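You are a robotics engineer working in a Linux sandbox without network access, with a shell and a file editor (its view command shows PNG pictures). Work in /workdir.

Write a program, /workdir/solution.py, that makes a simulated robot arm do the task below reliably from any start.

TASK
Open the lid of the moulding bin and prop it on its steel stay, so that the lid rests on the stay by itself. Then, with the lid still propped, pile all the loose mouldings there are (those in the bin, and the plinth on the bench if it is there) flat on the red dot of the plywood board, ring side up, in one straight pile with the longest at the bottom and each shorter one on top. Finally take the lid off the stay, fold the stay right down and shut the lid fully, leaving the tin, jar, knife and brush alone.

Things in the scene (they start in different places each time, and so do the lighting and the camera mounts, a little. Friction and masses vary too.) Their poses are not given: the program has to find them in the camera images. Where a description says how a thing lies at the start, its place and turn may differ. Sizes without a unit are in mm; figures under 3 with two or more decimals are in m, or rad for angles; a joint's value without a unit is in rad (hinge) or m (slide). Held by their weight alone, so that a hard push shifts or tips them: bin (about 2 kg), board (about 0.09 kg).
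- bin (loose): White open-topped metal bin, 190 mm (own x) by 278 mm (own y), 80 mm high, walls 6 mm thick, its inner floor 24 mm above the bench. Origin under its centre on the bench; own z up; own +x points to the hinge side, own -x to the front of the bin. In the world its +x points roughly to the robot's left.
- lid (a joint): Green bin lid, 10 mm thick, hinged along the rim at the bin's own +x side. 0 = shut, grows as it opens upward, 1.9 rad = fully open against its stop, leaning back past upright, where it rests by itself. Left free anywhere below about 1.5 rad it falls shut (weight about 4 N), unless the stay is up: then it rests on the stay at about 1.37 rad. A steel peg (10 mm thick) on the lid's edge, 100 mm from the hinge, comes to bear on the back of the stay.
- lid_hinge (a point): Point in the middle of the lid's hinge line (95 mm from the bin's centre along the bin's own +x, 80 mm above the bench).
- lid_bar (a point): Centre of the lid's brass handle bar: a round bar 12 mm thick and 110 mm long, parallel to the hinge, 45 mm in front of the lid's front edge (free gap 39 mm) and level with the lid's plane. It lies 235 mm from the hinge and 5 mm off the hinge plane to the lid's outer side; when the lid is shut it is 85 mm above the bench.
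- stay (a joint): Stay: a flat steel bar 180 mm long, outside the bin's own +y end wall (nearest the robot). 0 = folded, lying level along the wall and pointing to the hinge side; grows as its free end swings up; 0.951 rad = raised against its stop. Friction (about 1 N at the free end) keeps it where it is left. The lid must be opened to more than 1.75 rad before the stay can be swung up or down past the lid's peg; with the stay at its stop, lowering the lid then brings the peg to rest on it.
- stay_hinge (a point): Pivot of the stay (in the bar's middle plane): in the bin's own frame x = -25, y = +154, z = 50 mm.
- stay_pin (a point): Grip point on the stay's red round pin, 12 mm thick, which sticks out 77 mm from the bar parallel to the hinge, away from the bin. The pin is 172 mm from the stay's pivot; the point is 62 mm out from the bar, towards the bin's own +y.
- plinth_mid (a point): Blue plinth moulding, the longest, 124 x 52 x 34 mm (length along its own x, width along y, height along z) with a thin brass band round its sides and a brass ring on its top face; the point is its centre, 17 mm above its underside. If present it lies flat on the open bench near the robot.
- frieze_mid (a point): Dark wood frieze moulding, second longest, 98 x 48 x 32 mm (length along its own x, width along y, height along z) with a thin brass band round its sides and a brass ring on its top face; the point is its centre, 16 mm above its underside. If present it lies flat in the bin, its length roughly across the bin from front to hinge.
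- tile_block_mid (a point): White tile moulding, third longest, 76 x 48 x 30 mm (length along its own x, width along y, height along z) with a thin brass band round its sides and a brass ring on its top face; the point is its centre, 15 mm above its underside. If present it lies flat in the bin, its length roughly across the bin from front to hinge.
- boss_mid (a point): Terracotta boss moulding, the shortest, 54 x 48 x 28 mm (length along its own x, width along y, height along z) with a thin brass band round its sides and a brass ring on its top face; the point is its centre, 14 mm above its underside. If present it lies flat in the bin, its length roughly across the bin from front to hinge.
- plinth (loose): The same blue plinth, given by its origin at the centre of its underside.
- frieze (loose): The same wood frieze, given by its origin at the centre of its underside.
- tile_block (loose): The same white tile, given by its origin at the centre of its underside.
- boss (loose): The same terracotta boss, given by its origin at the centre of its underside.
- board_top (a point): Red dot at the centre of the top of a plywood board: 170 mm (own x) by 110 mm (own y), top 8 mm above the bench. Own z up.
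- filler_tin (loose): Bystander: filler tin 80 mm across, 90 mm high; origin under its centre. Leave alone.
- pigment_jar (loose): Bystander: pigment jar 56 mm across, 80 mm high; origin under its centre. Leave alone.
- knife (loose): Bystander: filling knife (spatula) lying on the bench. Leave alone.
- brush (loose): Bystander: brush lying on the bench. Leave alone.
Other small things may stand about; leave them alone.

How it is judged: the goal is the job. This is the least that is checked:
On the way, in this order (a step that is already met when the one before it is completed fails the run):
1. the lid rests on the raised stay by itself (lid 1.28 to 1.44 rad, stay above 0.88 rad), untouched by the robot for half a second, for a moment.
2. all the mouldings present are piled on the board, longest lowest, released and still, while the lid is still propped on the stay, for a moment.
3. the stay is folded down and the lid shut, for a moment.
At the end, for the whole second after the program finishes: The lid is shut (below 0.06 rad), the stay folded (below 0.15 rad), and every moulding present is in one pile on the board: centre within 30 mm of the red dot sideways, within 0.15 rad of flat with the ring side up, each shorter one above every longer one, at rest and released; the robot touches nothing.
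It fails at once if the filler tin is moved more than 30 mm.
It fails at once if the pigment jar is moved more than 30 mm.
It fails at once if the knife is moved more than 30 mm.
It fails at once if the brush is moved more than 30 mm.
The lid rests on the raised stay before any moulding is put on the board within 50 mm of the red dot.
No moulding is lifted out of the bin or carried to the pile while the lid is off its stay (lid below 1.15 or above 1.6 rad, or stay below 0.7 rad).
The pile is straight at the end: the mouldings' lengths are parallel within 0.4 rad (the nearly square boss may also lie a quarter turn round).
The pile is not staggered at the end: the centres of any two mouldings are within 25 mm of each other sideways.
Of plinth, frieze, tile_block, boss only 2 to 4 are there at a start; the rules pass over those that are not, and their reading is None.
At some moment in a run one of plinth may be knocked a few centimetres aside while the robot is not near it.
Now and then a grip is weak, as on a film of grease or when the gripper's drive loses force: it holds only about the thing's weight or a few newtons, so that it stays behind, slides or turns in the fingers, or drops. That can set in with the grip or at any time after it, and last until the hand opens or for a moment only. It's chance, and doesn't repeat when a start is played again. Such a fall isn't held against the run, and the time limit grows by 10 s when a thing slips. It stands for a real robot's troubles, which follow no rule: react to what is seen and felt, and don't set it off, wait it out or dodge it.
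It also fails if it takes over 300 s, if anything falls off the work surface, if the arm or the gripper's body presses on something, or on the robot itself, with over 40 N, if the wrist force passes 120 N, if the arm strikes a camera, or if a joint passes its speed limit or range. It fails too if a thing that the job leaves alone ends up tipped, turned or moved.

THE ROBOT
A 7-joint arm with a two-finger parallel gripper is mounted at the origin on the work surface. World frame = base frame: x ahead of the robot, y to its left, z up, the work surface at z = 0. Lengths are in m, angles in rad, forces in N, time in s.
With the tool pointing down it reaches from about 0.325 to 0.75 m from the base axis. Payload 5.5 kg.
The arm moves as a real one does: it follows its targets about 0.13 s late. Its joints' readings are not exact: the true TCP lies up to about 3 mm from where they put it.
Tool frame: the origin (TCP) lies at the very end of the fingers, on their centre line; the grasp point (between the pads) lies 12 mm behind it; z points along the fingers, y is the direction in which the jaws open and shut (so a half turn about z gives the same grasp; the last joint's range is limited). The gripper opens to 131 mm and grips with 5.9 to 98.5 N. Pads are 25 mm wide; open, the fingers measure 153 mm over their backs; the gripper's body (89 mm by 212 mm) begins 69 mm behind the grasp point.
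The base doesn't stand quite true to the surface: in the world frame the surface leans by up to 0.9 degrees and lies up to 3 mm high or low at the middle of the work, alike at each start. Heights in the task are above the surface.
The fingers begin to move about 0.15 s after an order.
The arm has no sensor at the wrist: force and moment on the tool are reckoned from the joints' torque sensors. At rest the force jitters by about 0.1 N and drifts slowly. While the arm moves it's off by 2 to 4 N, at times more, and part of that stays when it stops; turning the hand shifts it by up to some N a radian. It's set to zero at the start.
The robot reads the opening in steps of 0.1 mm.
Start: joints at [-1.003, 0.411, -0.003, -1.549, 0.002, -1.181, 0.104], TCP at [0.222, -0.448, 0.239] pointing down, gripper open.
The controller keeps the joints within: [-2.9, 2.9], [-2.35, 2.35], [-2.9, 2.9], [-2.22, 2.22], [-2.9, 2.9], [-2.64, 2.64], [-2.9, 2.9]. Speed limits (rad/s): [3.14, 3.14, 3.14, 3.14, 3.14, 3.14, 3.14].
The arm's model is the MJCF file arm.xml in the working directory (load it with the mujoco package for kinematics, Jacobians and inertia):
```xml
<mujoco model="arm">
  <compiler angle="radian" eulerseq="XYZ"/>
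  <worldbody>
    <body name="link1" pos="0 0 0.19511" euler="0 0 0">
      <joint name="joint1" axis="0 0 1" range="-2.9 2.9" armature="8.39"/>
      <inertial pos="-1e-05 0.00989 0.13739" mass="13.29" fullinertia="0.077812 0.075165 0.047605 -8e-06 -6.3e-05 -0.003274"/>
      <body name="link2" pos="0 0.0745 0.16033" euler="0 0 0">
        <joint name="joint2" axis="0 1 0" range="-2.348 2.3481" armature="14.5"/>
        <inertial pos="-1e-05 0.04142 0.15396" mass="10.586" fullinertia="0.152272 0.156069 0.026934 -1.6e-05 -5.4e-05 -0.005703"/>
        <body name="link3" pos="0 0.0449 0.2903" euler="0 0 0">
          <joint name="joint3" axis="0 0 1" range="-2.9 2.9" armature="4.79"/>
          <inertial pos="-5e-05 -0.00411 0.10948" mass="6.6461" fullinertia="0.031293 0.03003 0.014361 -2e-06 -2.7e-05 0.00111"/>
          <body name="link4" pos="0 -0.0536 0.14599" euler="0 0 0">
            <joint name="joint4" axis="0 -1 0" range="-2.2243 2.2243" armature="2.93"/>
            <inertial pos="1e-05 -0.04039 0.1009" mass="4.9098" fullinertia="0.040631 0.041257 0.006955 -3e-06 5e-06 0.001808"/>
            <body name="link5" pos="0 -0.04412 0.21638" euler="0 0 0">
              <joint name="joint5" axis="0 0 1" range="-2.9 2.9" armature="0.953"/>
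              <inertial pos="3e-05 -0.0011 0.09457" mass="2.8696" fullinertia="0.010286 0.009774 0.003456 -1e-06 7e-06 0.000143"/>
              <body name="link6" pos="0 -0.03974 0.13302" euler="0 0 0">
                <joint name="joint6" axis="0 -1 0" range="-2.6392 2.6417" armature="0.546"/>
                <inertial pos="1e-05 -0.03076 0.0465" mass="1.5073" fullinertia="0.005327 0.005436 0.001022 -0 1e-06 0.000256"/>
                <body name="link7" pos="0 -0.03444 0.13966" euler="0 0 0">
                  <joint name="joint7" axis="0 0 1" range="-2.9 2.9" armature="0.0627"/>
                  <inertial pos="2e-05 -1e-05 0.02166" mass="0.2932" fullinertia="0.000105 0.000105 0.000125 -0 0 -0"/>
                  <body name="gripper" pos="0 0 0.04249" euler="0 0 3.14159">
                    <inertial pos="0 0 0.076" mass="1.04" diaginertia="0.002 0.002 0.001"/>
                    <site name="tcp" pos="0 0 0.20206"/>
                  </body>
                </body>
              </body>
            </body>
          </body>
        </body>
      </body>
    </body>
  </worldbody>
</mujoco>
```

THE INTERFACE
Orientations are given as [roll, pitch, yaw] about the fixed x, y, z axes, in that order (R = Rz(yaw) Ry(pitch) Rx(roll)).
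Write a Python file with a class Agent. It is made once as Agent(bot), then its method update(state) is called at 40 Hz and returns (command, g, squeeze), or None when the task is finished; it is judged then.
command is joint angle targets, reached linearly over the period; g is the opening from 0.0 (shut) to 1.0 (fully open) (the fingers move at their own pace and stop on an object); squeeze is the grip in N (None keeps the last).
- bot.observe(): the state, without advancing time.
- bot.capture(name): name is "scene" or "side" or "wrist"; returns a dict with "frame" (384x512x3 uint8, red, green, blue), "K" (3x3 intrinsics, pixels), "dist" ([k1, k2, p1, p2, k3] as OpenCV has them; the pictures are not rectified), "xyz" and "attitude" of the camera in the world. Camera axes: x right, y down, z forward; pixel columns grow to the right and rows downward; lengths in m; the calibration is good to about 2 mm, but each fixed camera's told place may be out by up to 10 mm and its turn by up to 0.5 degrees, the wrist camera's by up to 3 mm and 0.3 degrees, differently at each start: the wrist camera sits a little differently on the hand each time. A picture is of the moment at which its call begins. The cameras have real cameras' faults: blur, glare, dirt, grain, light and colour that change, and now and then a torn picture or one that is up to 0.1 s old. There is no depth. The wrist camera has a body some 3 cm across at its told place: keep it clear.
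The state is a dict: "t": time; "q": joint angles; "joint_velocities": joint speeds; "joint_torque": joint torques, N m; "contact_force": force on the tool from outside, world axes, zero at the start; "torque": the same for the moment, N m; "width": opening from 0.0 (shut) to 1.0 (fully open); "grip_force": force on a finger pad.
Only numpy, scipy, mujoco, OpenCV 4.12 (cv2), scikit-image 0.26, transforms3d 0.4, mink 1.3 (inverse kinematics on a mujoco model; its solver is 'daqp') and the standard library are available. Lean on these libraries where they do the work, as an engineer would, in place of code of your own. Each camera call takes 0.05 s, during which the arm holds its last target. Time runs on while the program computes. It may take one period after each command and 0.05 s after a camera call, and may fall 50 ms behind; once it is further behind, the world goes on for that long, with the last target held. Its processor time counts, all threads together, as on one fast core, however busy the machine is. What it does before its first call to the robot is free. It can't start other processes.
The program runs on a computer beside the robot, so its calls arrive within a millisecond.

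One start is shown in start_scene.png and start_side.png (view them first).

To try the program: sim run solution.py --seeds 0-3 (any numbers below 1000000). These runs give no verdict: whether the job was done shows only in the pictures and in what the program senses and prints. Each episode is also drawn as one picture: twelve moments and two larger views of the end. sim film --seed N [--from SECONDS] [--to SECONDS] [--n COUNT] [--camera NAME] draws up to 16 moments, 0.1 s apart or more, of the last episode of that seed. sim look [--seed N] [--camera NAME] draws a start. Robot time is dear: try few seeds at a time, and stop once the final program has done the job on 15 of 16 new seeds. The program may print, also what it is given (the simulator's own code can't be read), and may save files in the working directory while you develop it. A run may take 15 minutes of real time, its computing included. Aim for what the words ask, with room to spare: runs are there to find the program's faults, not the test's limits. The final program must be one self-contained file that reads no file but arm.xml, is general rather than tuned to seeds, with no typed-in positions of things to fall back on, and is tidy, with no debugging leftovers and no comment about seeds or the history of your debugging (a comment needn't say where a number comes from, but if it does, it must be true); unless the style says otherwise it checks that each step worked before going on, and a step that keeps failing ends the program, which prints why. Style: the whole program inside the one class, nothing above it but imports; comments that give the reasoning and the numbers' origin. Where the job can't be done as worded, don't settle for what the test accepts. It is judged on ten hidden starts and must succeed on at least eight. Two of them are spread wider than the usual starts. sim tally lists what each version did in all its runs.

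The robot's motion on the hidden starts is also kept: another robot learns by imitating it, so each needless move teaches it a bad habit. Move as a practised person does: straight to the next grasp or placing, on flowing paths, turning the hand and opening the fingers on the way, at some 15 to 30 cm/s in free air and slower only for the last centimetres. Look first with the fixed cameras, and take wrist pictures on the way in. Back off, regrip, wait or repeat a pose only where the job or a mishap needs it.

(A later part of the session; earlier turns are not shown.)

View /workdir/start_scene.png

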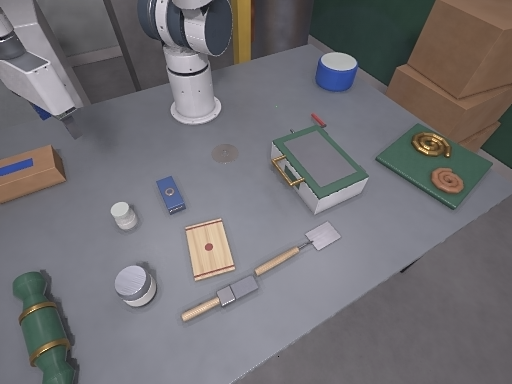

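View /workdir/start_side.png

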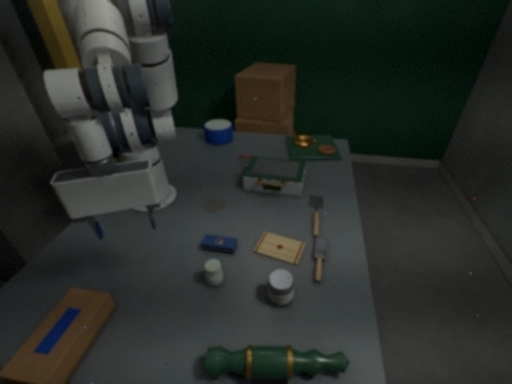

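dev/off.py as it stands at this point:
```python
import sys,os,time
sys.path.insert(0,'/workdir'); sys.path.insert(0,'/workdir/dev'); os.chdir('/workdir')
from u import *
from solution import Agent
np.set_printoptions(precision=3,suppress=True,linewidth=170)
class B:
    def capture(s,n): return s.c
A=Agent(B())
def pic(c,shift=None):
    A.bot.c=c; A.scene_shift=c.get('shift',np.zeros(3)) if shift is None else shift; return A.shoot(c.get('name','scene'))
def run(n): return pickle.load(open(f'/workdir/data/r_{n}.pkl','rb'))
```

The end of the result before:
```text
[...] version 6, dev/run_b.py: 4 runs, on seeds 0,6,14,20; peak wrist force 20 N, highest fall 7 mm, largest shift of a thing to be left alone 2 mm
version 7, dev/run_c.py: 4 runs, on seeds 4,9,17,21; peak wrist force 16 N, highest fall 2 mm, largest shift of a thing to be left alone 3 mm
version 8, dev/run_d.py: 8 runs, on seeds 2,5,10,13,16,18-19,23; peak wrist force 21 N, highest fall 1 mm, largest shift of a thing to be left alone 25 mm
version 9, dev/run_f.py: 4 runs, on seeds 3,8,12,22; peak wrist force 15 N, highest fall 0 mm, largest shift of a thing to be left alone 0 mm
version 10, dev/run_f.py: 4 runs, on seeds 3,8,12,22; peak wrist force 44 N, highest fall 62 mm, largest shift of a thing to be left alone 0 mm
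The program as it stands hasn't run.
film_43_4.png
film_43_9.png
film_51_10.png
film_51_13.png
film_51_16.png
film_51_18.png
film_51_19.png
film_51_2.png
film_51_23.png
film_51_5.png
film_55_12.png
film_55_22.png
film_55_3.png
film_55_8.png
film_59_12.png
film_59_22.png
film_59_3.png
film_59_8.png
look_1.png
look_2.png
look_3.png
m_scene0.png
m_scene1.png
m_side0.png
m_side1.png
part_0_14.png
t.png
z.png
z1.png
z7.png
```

```bash
cd /workdir && cat dev/u.py; sim --help 2>&1 | head -30; cat > dev/df.py <<'E'
from off import *
ims=[]
for n in sys.argv[1:]:
    log,pics=run(n); sc=[p for p in pics if p['name']=='scene']
    a,b=sc[0]['frame'],sc[-1]['frame']
    im=np.dstack([cv2.cvtColor(a,cv2.COLOR_RGB2GRAY),cv2.cvtColor(b,cv2.COLOR_RGB2GRAY),cv2.cvtColor(b,cv2.COLOR_RGB2GRAY)]).copy()
    cv2.putText(im,n,(5,378),0,.6,(255,255,0),2); ims.append(im)
save('z',mont(ims,3))
E
python dev/df.py d_2 d_5 d_10 d_13 d_16 d_18 d_19 d_23
```

View /workdir/pics/z.png

```text
import pickle,cv2,numpy as np
from scipy.spatial.transform import Rotation as Rot
def load(s): return pickle.load(open(f'/workdir/data/s{s}.pkl','rb'))
def camR(c): return Rot.from_euler('xyz',c['attitude']).as_matrix()
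def proj(c,P):
    p=(np.asarray(P)-c['xyz'])@camR(c); K=np.array(c['K'])
    return p[...,:2]/p[...,2:]*K[0,0]+K[:2,2]
def back(c,uv,z):
    K=np.array(c['K']); d=camR(c)@np.r_[(np.array(uv)-K[:2,2])/K[0,0],1]
    return np.array(c['xyz'])+d*(z-c['xyz'][2])/d[2]
def top(c,z,x0,x1,y0,y1,r=.001,im=None):
    X,Y=np.meshgrid(np.arange(x0,x1,r),np.arange(y1,y0,-r))
    uv=proj(c,np.dstack([X,Y,0*X+z])).astype('f4')
    return cv2.remap(c['frame'] if im is None else im,uv[...,0],uv[...,1],cv2.INTER_CUBIC)
def save(n,im): cv2.imwrite('/workdir/pics/'+n+'.png',np.ascontiguousarray(im[:,:,::-1]))
def mont(ims,n):
    ims=list(ims)
    while len(ims)%n: ims.append(0*ims[0])
    return np.vstack([np.hstack(ims[i:i+n]) for i in range(0,len(ims),n)])
def binview(c,b,z,r=.0005,hx=.13,hy=.18):
    X,Y=np.meshgrid(np.arange(hx,-hx,-r),np.arange(hy,-hy,-r),indexing='ij')
    cs,sn=np.cos(b[2]),np.sin(b[2])
    uv=proj(c,np.dstack([b[0]+cs*X-sn*Y,b[1]+sn*X+cs*Y,0*X+z])).astype('f4')
    im=cv2.remap(c['frame'],uv[...,0],uv[...,1],cv2.INTER_CUBIC)
    return im
usage: sim [-h] {run,look,film,tally} ...

positional arguments:
  {run,look,film,tally}

options:
  -h, --help            show this help message and exit
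```

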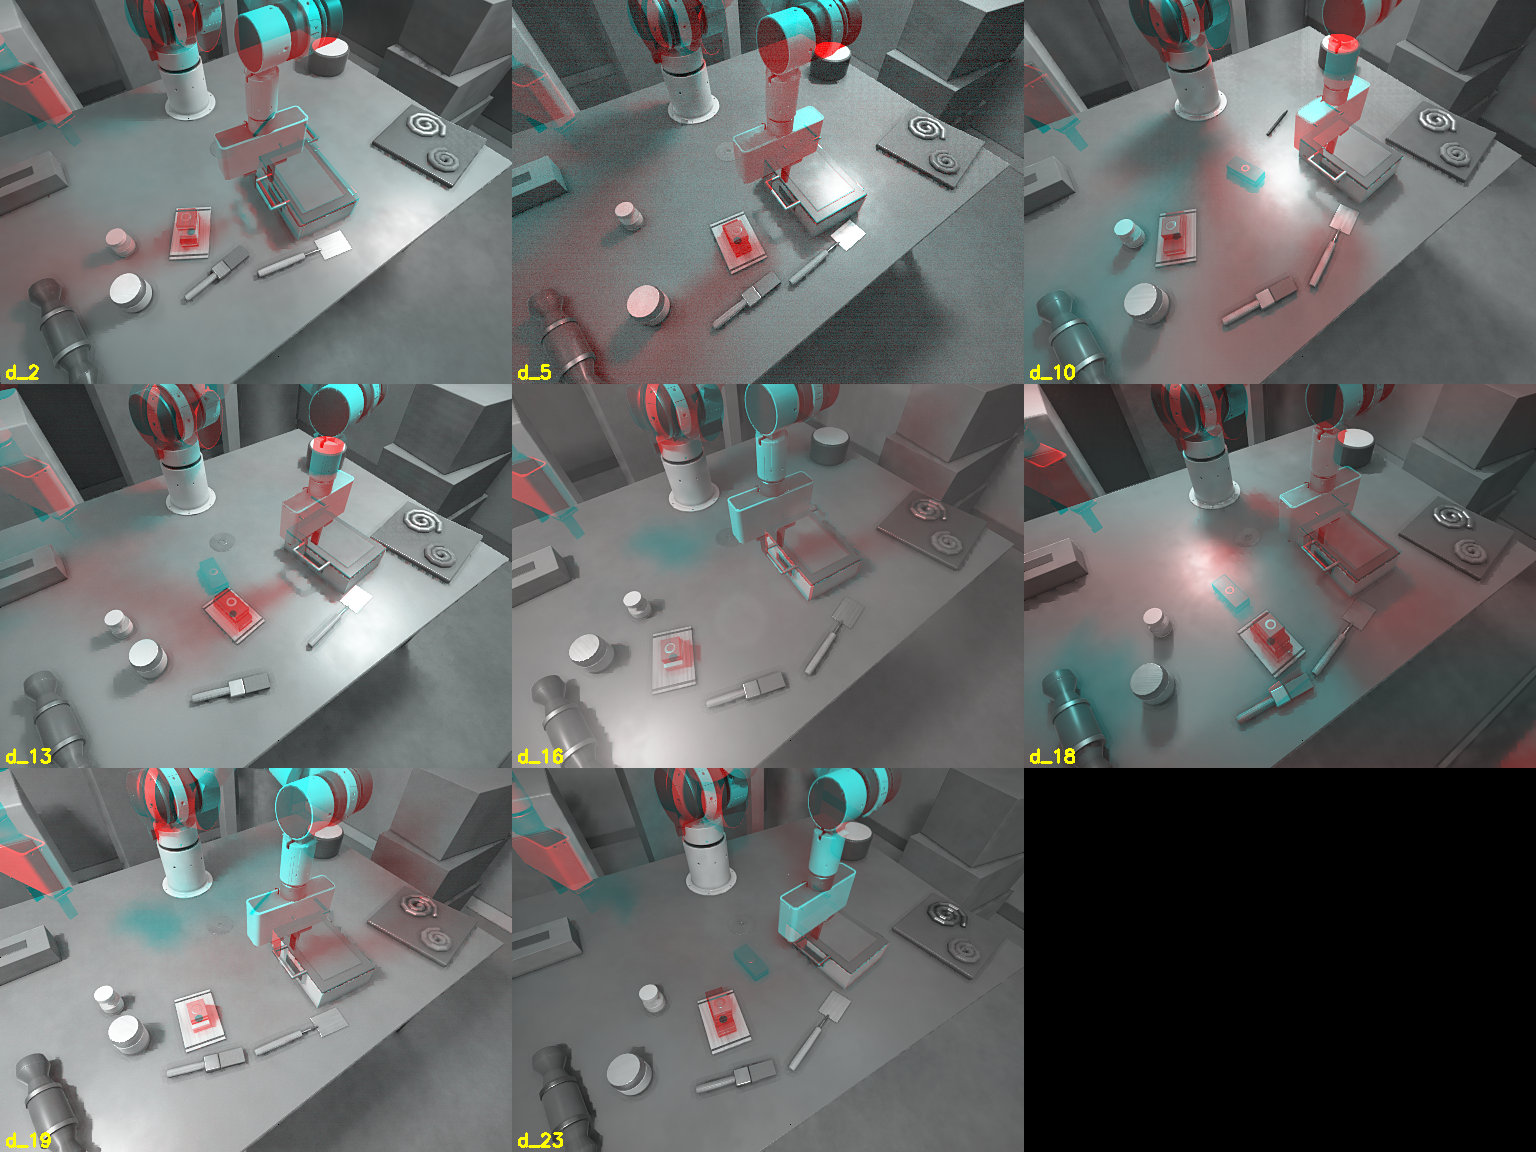

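```bash
cd /workdir && cat > dev/df2.py <<'E'
from off import *
ims=[]
for n in sys.argv[1:]:
    log,pics=run(n); sc=[p for p in pics if p['name']=='scene']
    for p in (sc[0],sc[-3],sc[-1]):
        im=cv2.resize(p['frame'][60:260,170:440],None,fx=2,fy=2,interpolation=cv2.INTER_CUBIC)
        cv2.putText(im,n+' %.1f'%p['t'],(5,378),0,.6,(255,255,0),2); ims.append(im)
save('z',mont(ims,3))
E
python dev/df2.py d_2 d_10 d_5
```

View /workdir/pics/z.png

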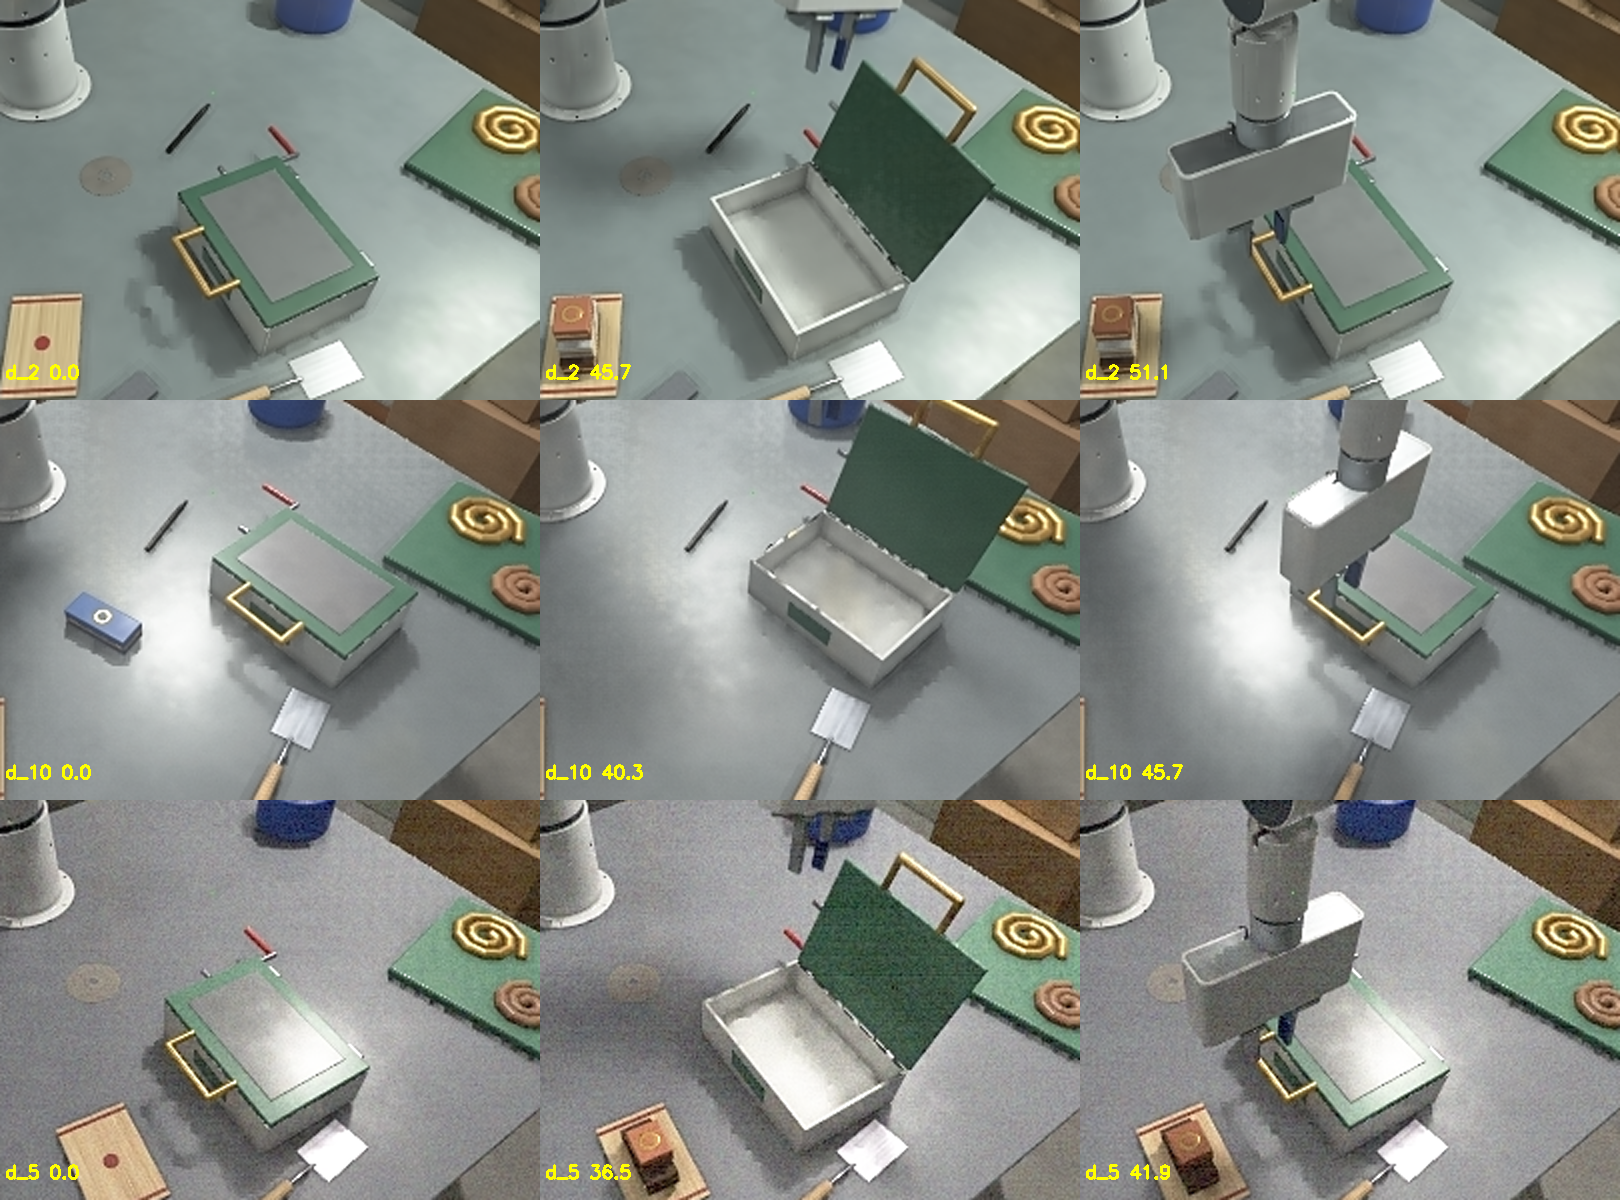

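```bash
cd /workdir && cat > dev/df3.py <<'E'
from off import *
ims=[]
for n in sys.argv[1:]:
    log,pics=run(n); sc=[p for p in pics if p['name']=='scene']
    out=[]
    for p in sc:
        s,pl=A.match(pic(p,np.zeros(3)),A.board_top[A.FINE],A.FINE,sc[-1]['board'],.008,.05,sc[-1]['board'][3]+np.linspace(-.2,.2,9))
        out.append((p['t'],s,pl))
    print(n,' '.join('%.0f:%.2f%s'%(t,s,((pl-out[0][2])[[0,1,3]]*1000).round().astype(int)) for t,s,pl in out if s>.3))
    for p in (sc[0],sc[-3]):
        im=p['frame'].copy()
        cv2.putText(im,n+' %.1f'%p['t'],(5,378),0,.6,(255,255,0),2); ims.append(im)
save('z',mont(ims,4))
E
python dev/df3.py d_2 d_5 d_10 d_13 d_16 d_18 d_19 d_23
```

View /workdir/pics/z.png

```text
d_2 0:0.91[0 0 0] 8:0.91[ 0  0 -1] 12:0.92[0 0 0] 16:0.90[0 0 1] 24:0.80[ 0  0 -2] 30:0.76[-1  0  0] 32:0.76[-1  0 -1] 32:0.76[-1  0 -2] 33:0.76[-1  0 -1] 41:0.75[0 0 0] 46:0.75[-1  0  0] 51:0.75[0 0 2] 51:0.74[0 0 2]
d_5 0:0.91[0 0 0] 8:0.91[0 0 2] 12:0.91[0 0 4] 16:0.92[ 0  0 -1] 22:0.79[ 0  0 -4] 25:0.81[0 0 0] 32:0.81[0 0 2] 36:0.82[0 0 1] 42:0.79[-1 -1  4] 42:0.82[0 0 1]
d_10 0:0.89[0 0 0] 8:0.90[0 0 0] 12:0.89[0 0 0] 16:0.89[0 0 0] 26:0.65[0 0 2] 28:0.64[0 0 1] 36:0.63[ 0  0 -2] 40:0.62[ 0  0 -1] 46:0.62[ 0  0 -2] 46:0.62[ 0  0 -1]
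d_13 0:0.90[0 0 0] 8:0.91[ 0  0 -1] 13:0.91[0 0 1] 16:0.88[0 0 0] 25:0.62[-1  1 -3] 27:0.63[-1  1 -3] 33:0.72[-1  1  4] 38:0.72[-1  1  4] 43:0.69[-1  1  1] 43:0.69[-1  1  2]
d_16 0:0.86[0 0 0] 8:0.85[0 0 0] 12:0.86[0 0 1] 16:0.85[0 0 1] 25:0.79[ 0  0 -1] 34:0.77[0 0 0] 39:0.77[0 0 0] 44:0.77[0 0 0] 44:0.77[0 0 0]
d_18 0:0.84[0 0 0] 8:0.87[0 0 2] 12:0.86[0 0 3] 16:0.87[0 0 2] 21:0.86[0 0 4] 28:0.66[ 1  0 -1] 29:0.67[1 0 0] 29:0.66[ 1  0 -1] 29:0.66[1 0 1] 38:0.70[-1  0  7] 40:0.69[-1  0  7] 43:0.71[-1  1 -1] 46:0.70[-1  1  0] 47:0.71[-1  1  1] 54:0.67[-1  1  1] 58:0.67[-1  1  1] 64:0.66[-1  1  2] 64:0.67[-1  1  2]
d_19 0:0.94[0 0 0] 8:0.94[0 0 0] 12:0.94[0 0 0] 16:0.94[0 0 0] 25:0.85[0 0 0] 33:0.87[0 0 0] 37:0.87[ 0  0 -1] 43:0.87[0 0 0] 43:0.86[ 0  0 -1]
d_23 0:0.92[0 0 0] 8:0.92[ 0  0 -1] 12:0.92[ 0  0 -1] 16:0.92[0 0 0] 20:0.93[0 0 0] 24:0.92[ 0  0 -1] 31:0.65[0 0 0] 33:0.66[-1  0 -1] 39:0.78[-1  0 -1] 40:0.74[ 0  0 -2] 47:0.77[ 0  0 -1] 51:0.77[ 0  0 -1] 57:0.77[ 0  0 -2] 57:0.77[ 0  0 -2]
```

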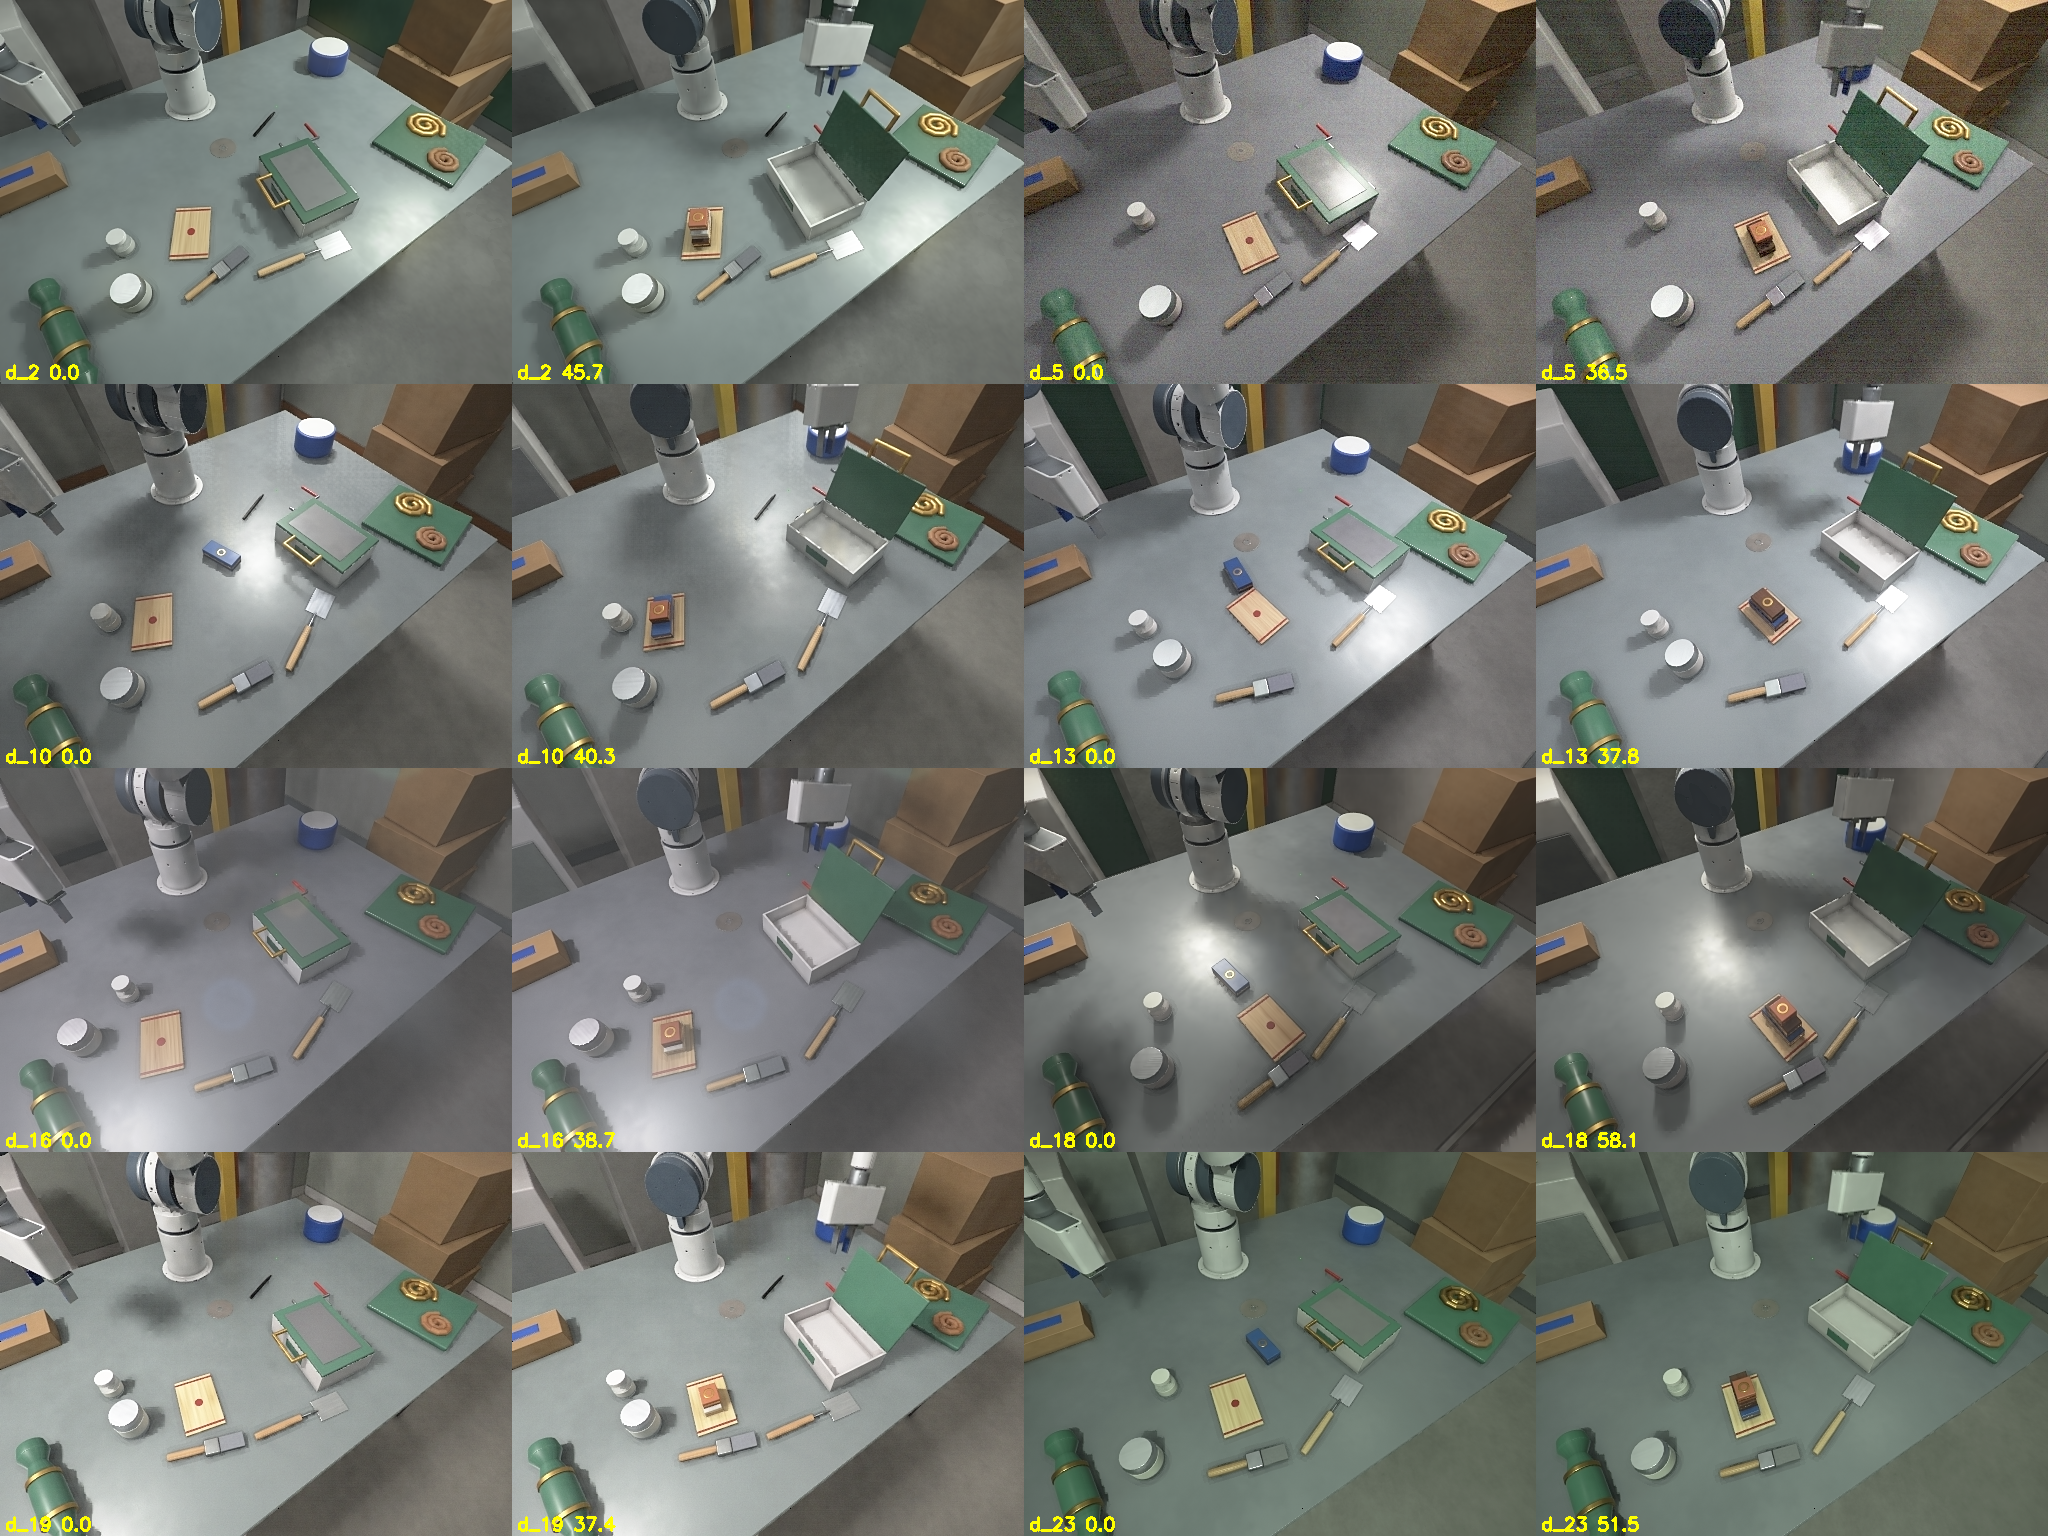

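```bash
cd /workdir && cat > dev/df4.py <<'E'
from off import *
ims=[]
log,pics=run('d_18'); sc=[p for p in pics if p['name']=='scene']
for p in sc[:3]+sc[4:7]+sc[9:10]+sc[-1:]:
    im=cv2.resize(p['frame'][215:355,190:330],None,fx=3,fy=3,interpolation=cv2.INTER_CUBIC)
    cv2.putText(im,'%.1f'%p['t'],(5,400),0,.6,(255,255,0),2); ims.append(im)
log,pics=run('d_23'); sc=[p for p in pics if p['name']=='scene']
for p in sc[-6:-2]:
    im=cv2.resize(p['frame'][185:325,140:280],None,fx=3,fy=3,interpolation=cv2.INTER_CUBIC)
    cv2.putText(im,'%.1f'%p['t'],(5,400),0,.6,(255,255,0),2); ims.append(im)
save('z',mont(ims,4))
E
python dev/df4.py
```

View /workdir/pics/z.png

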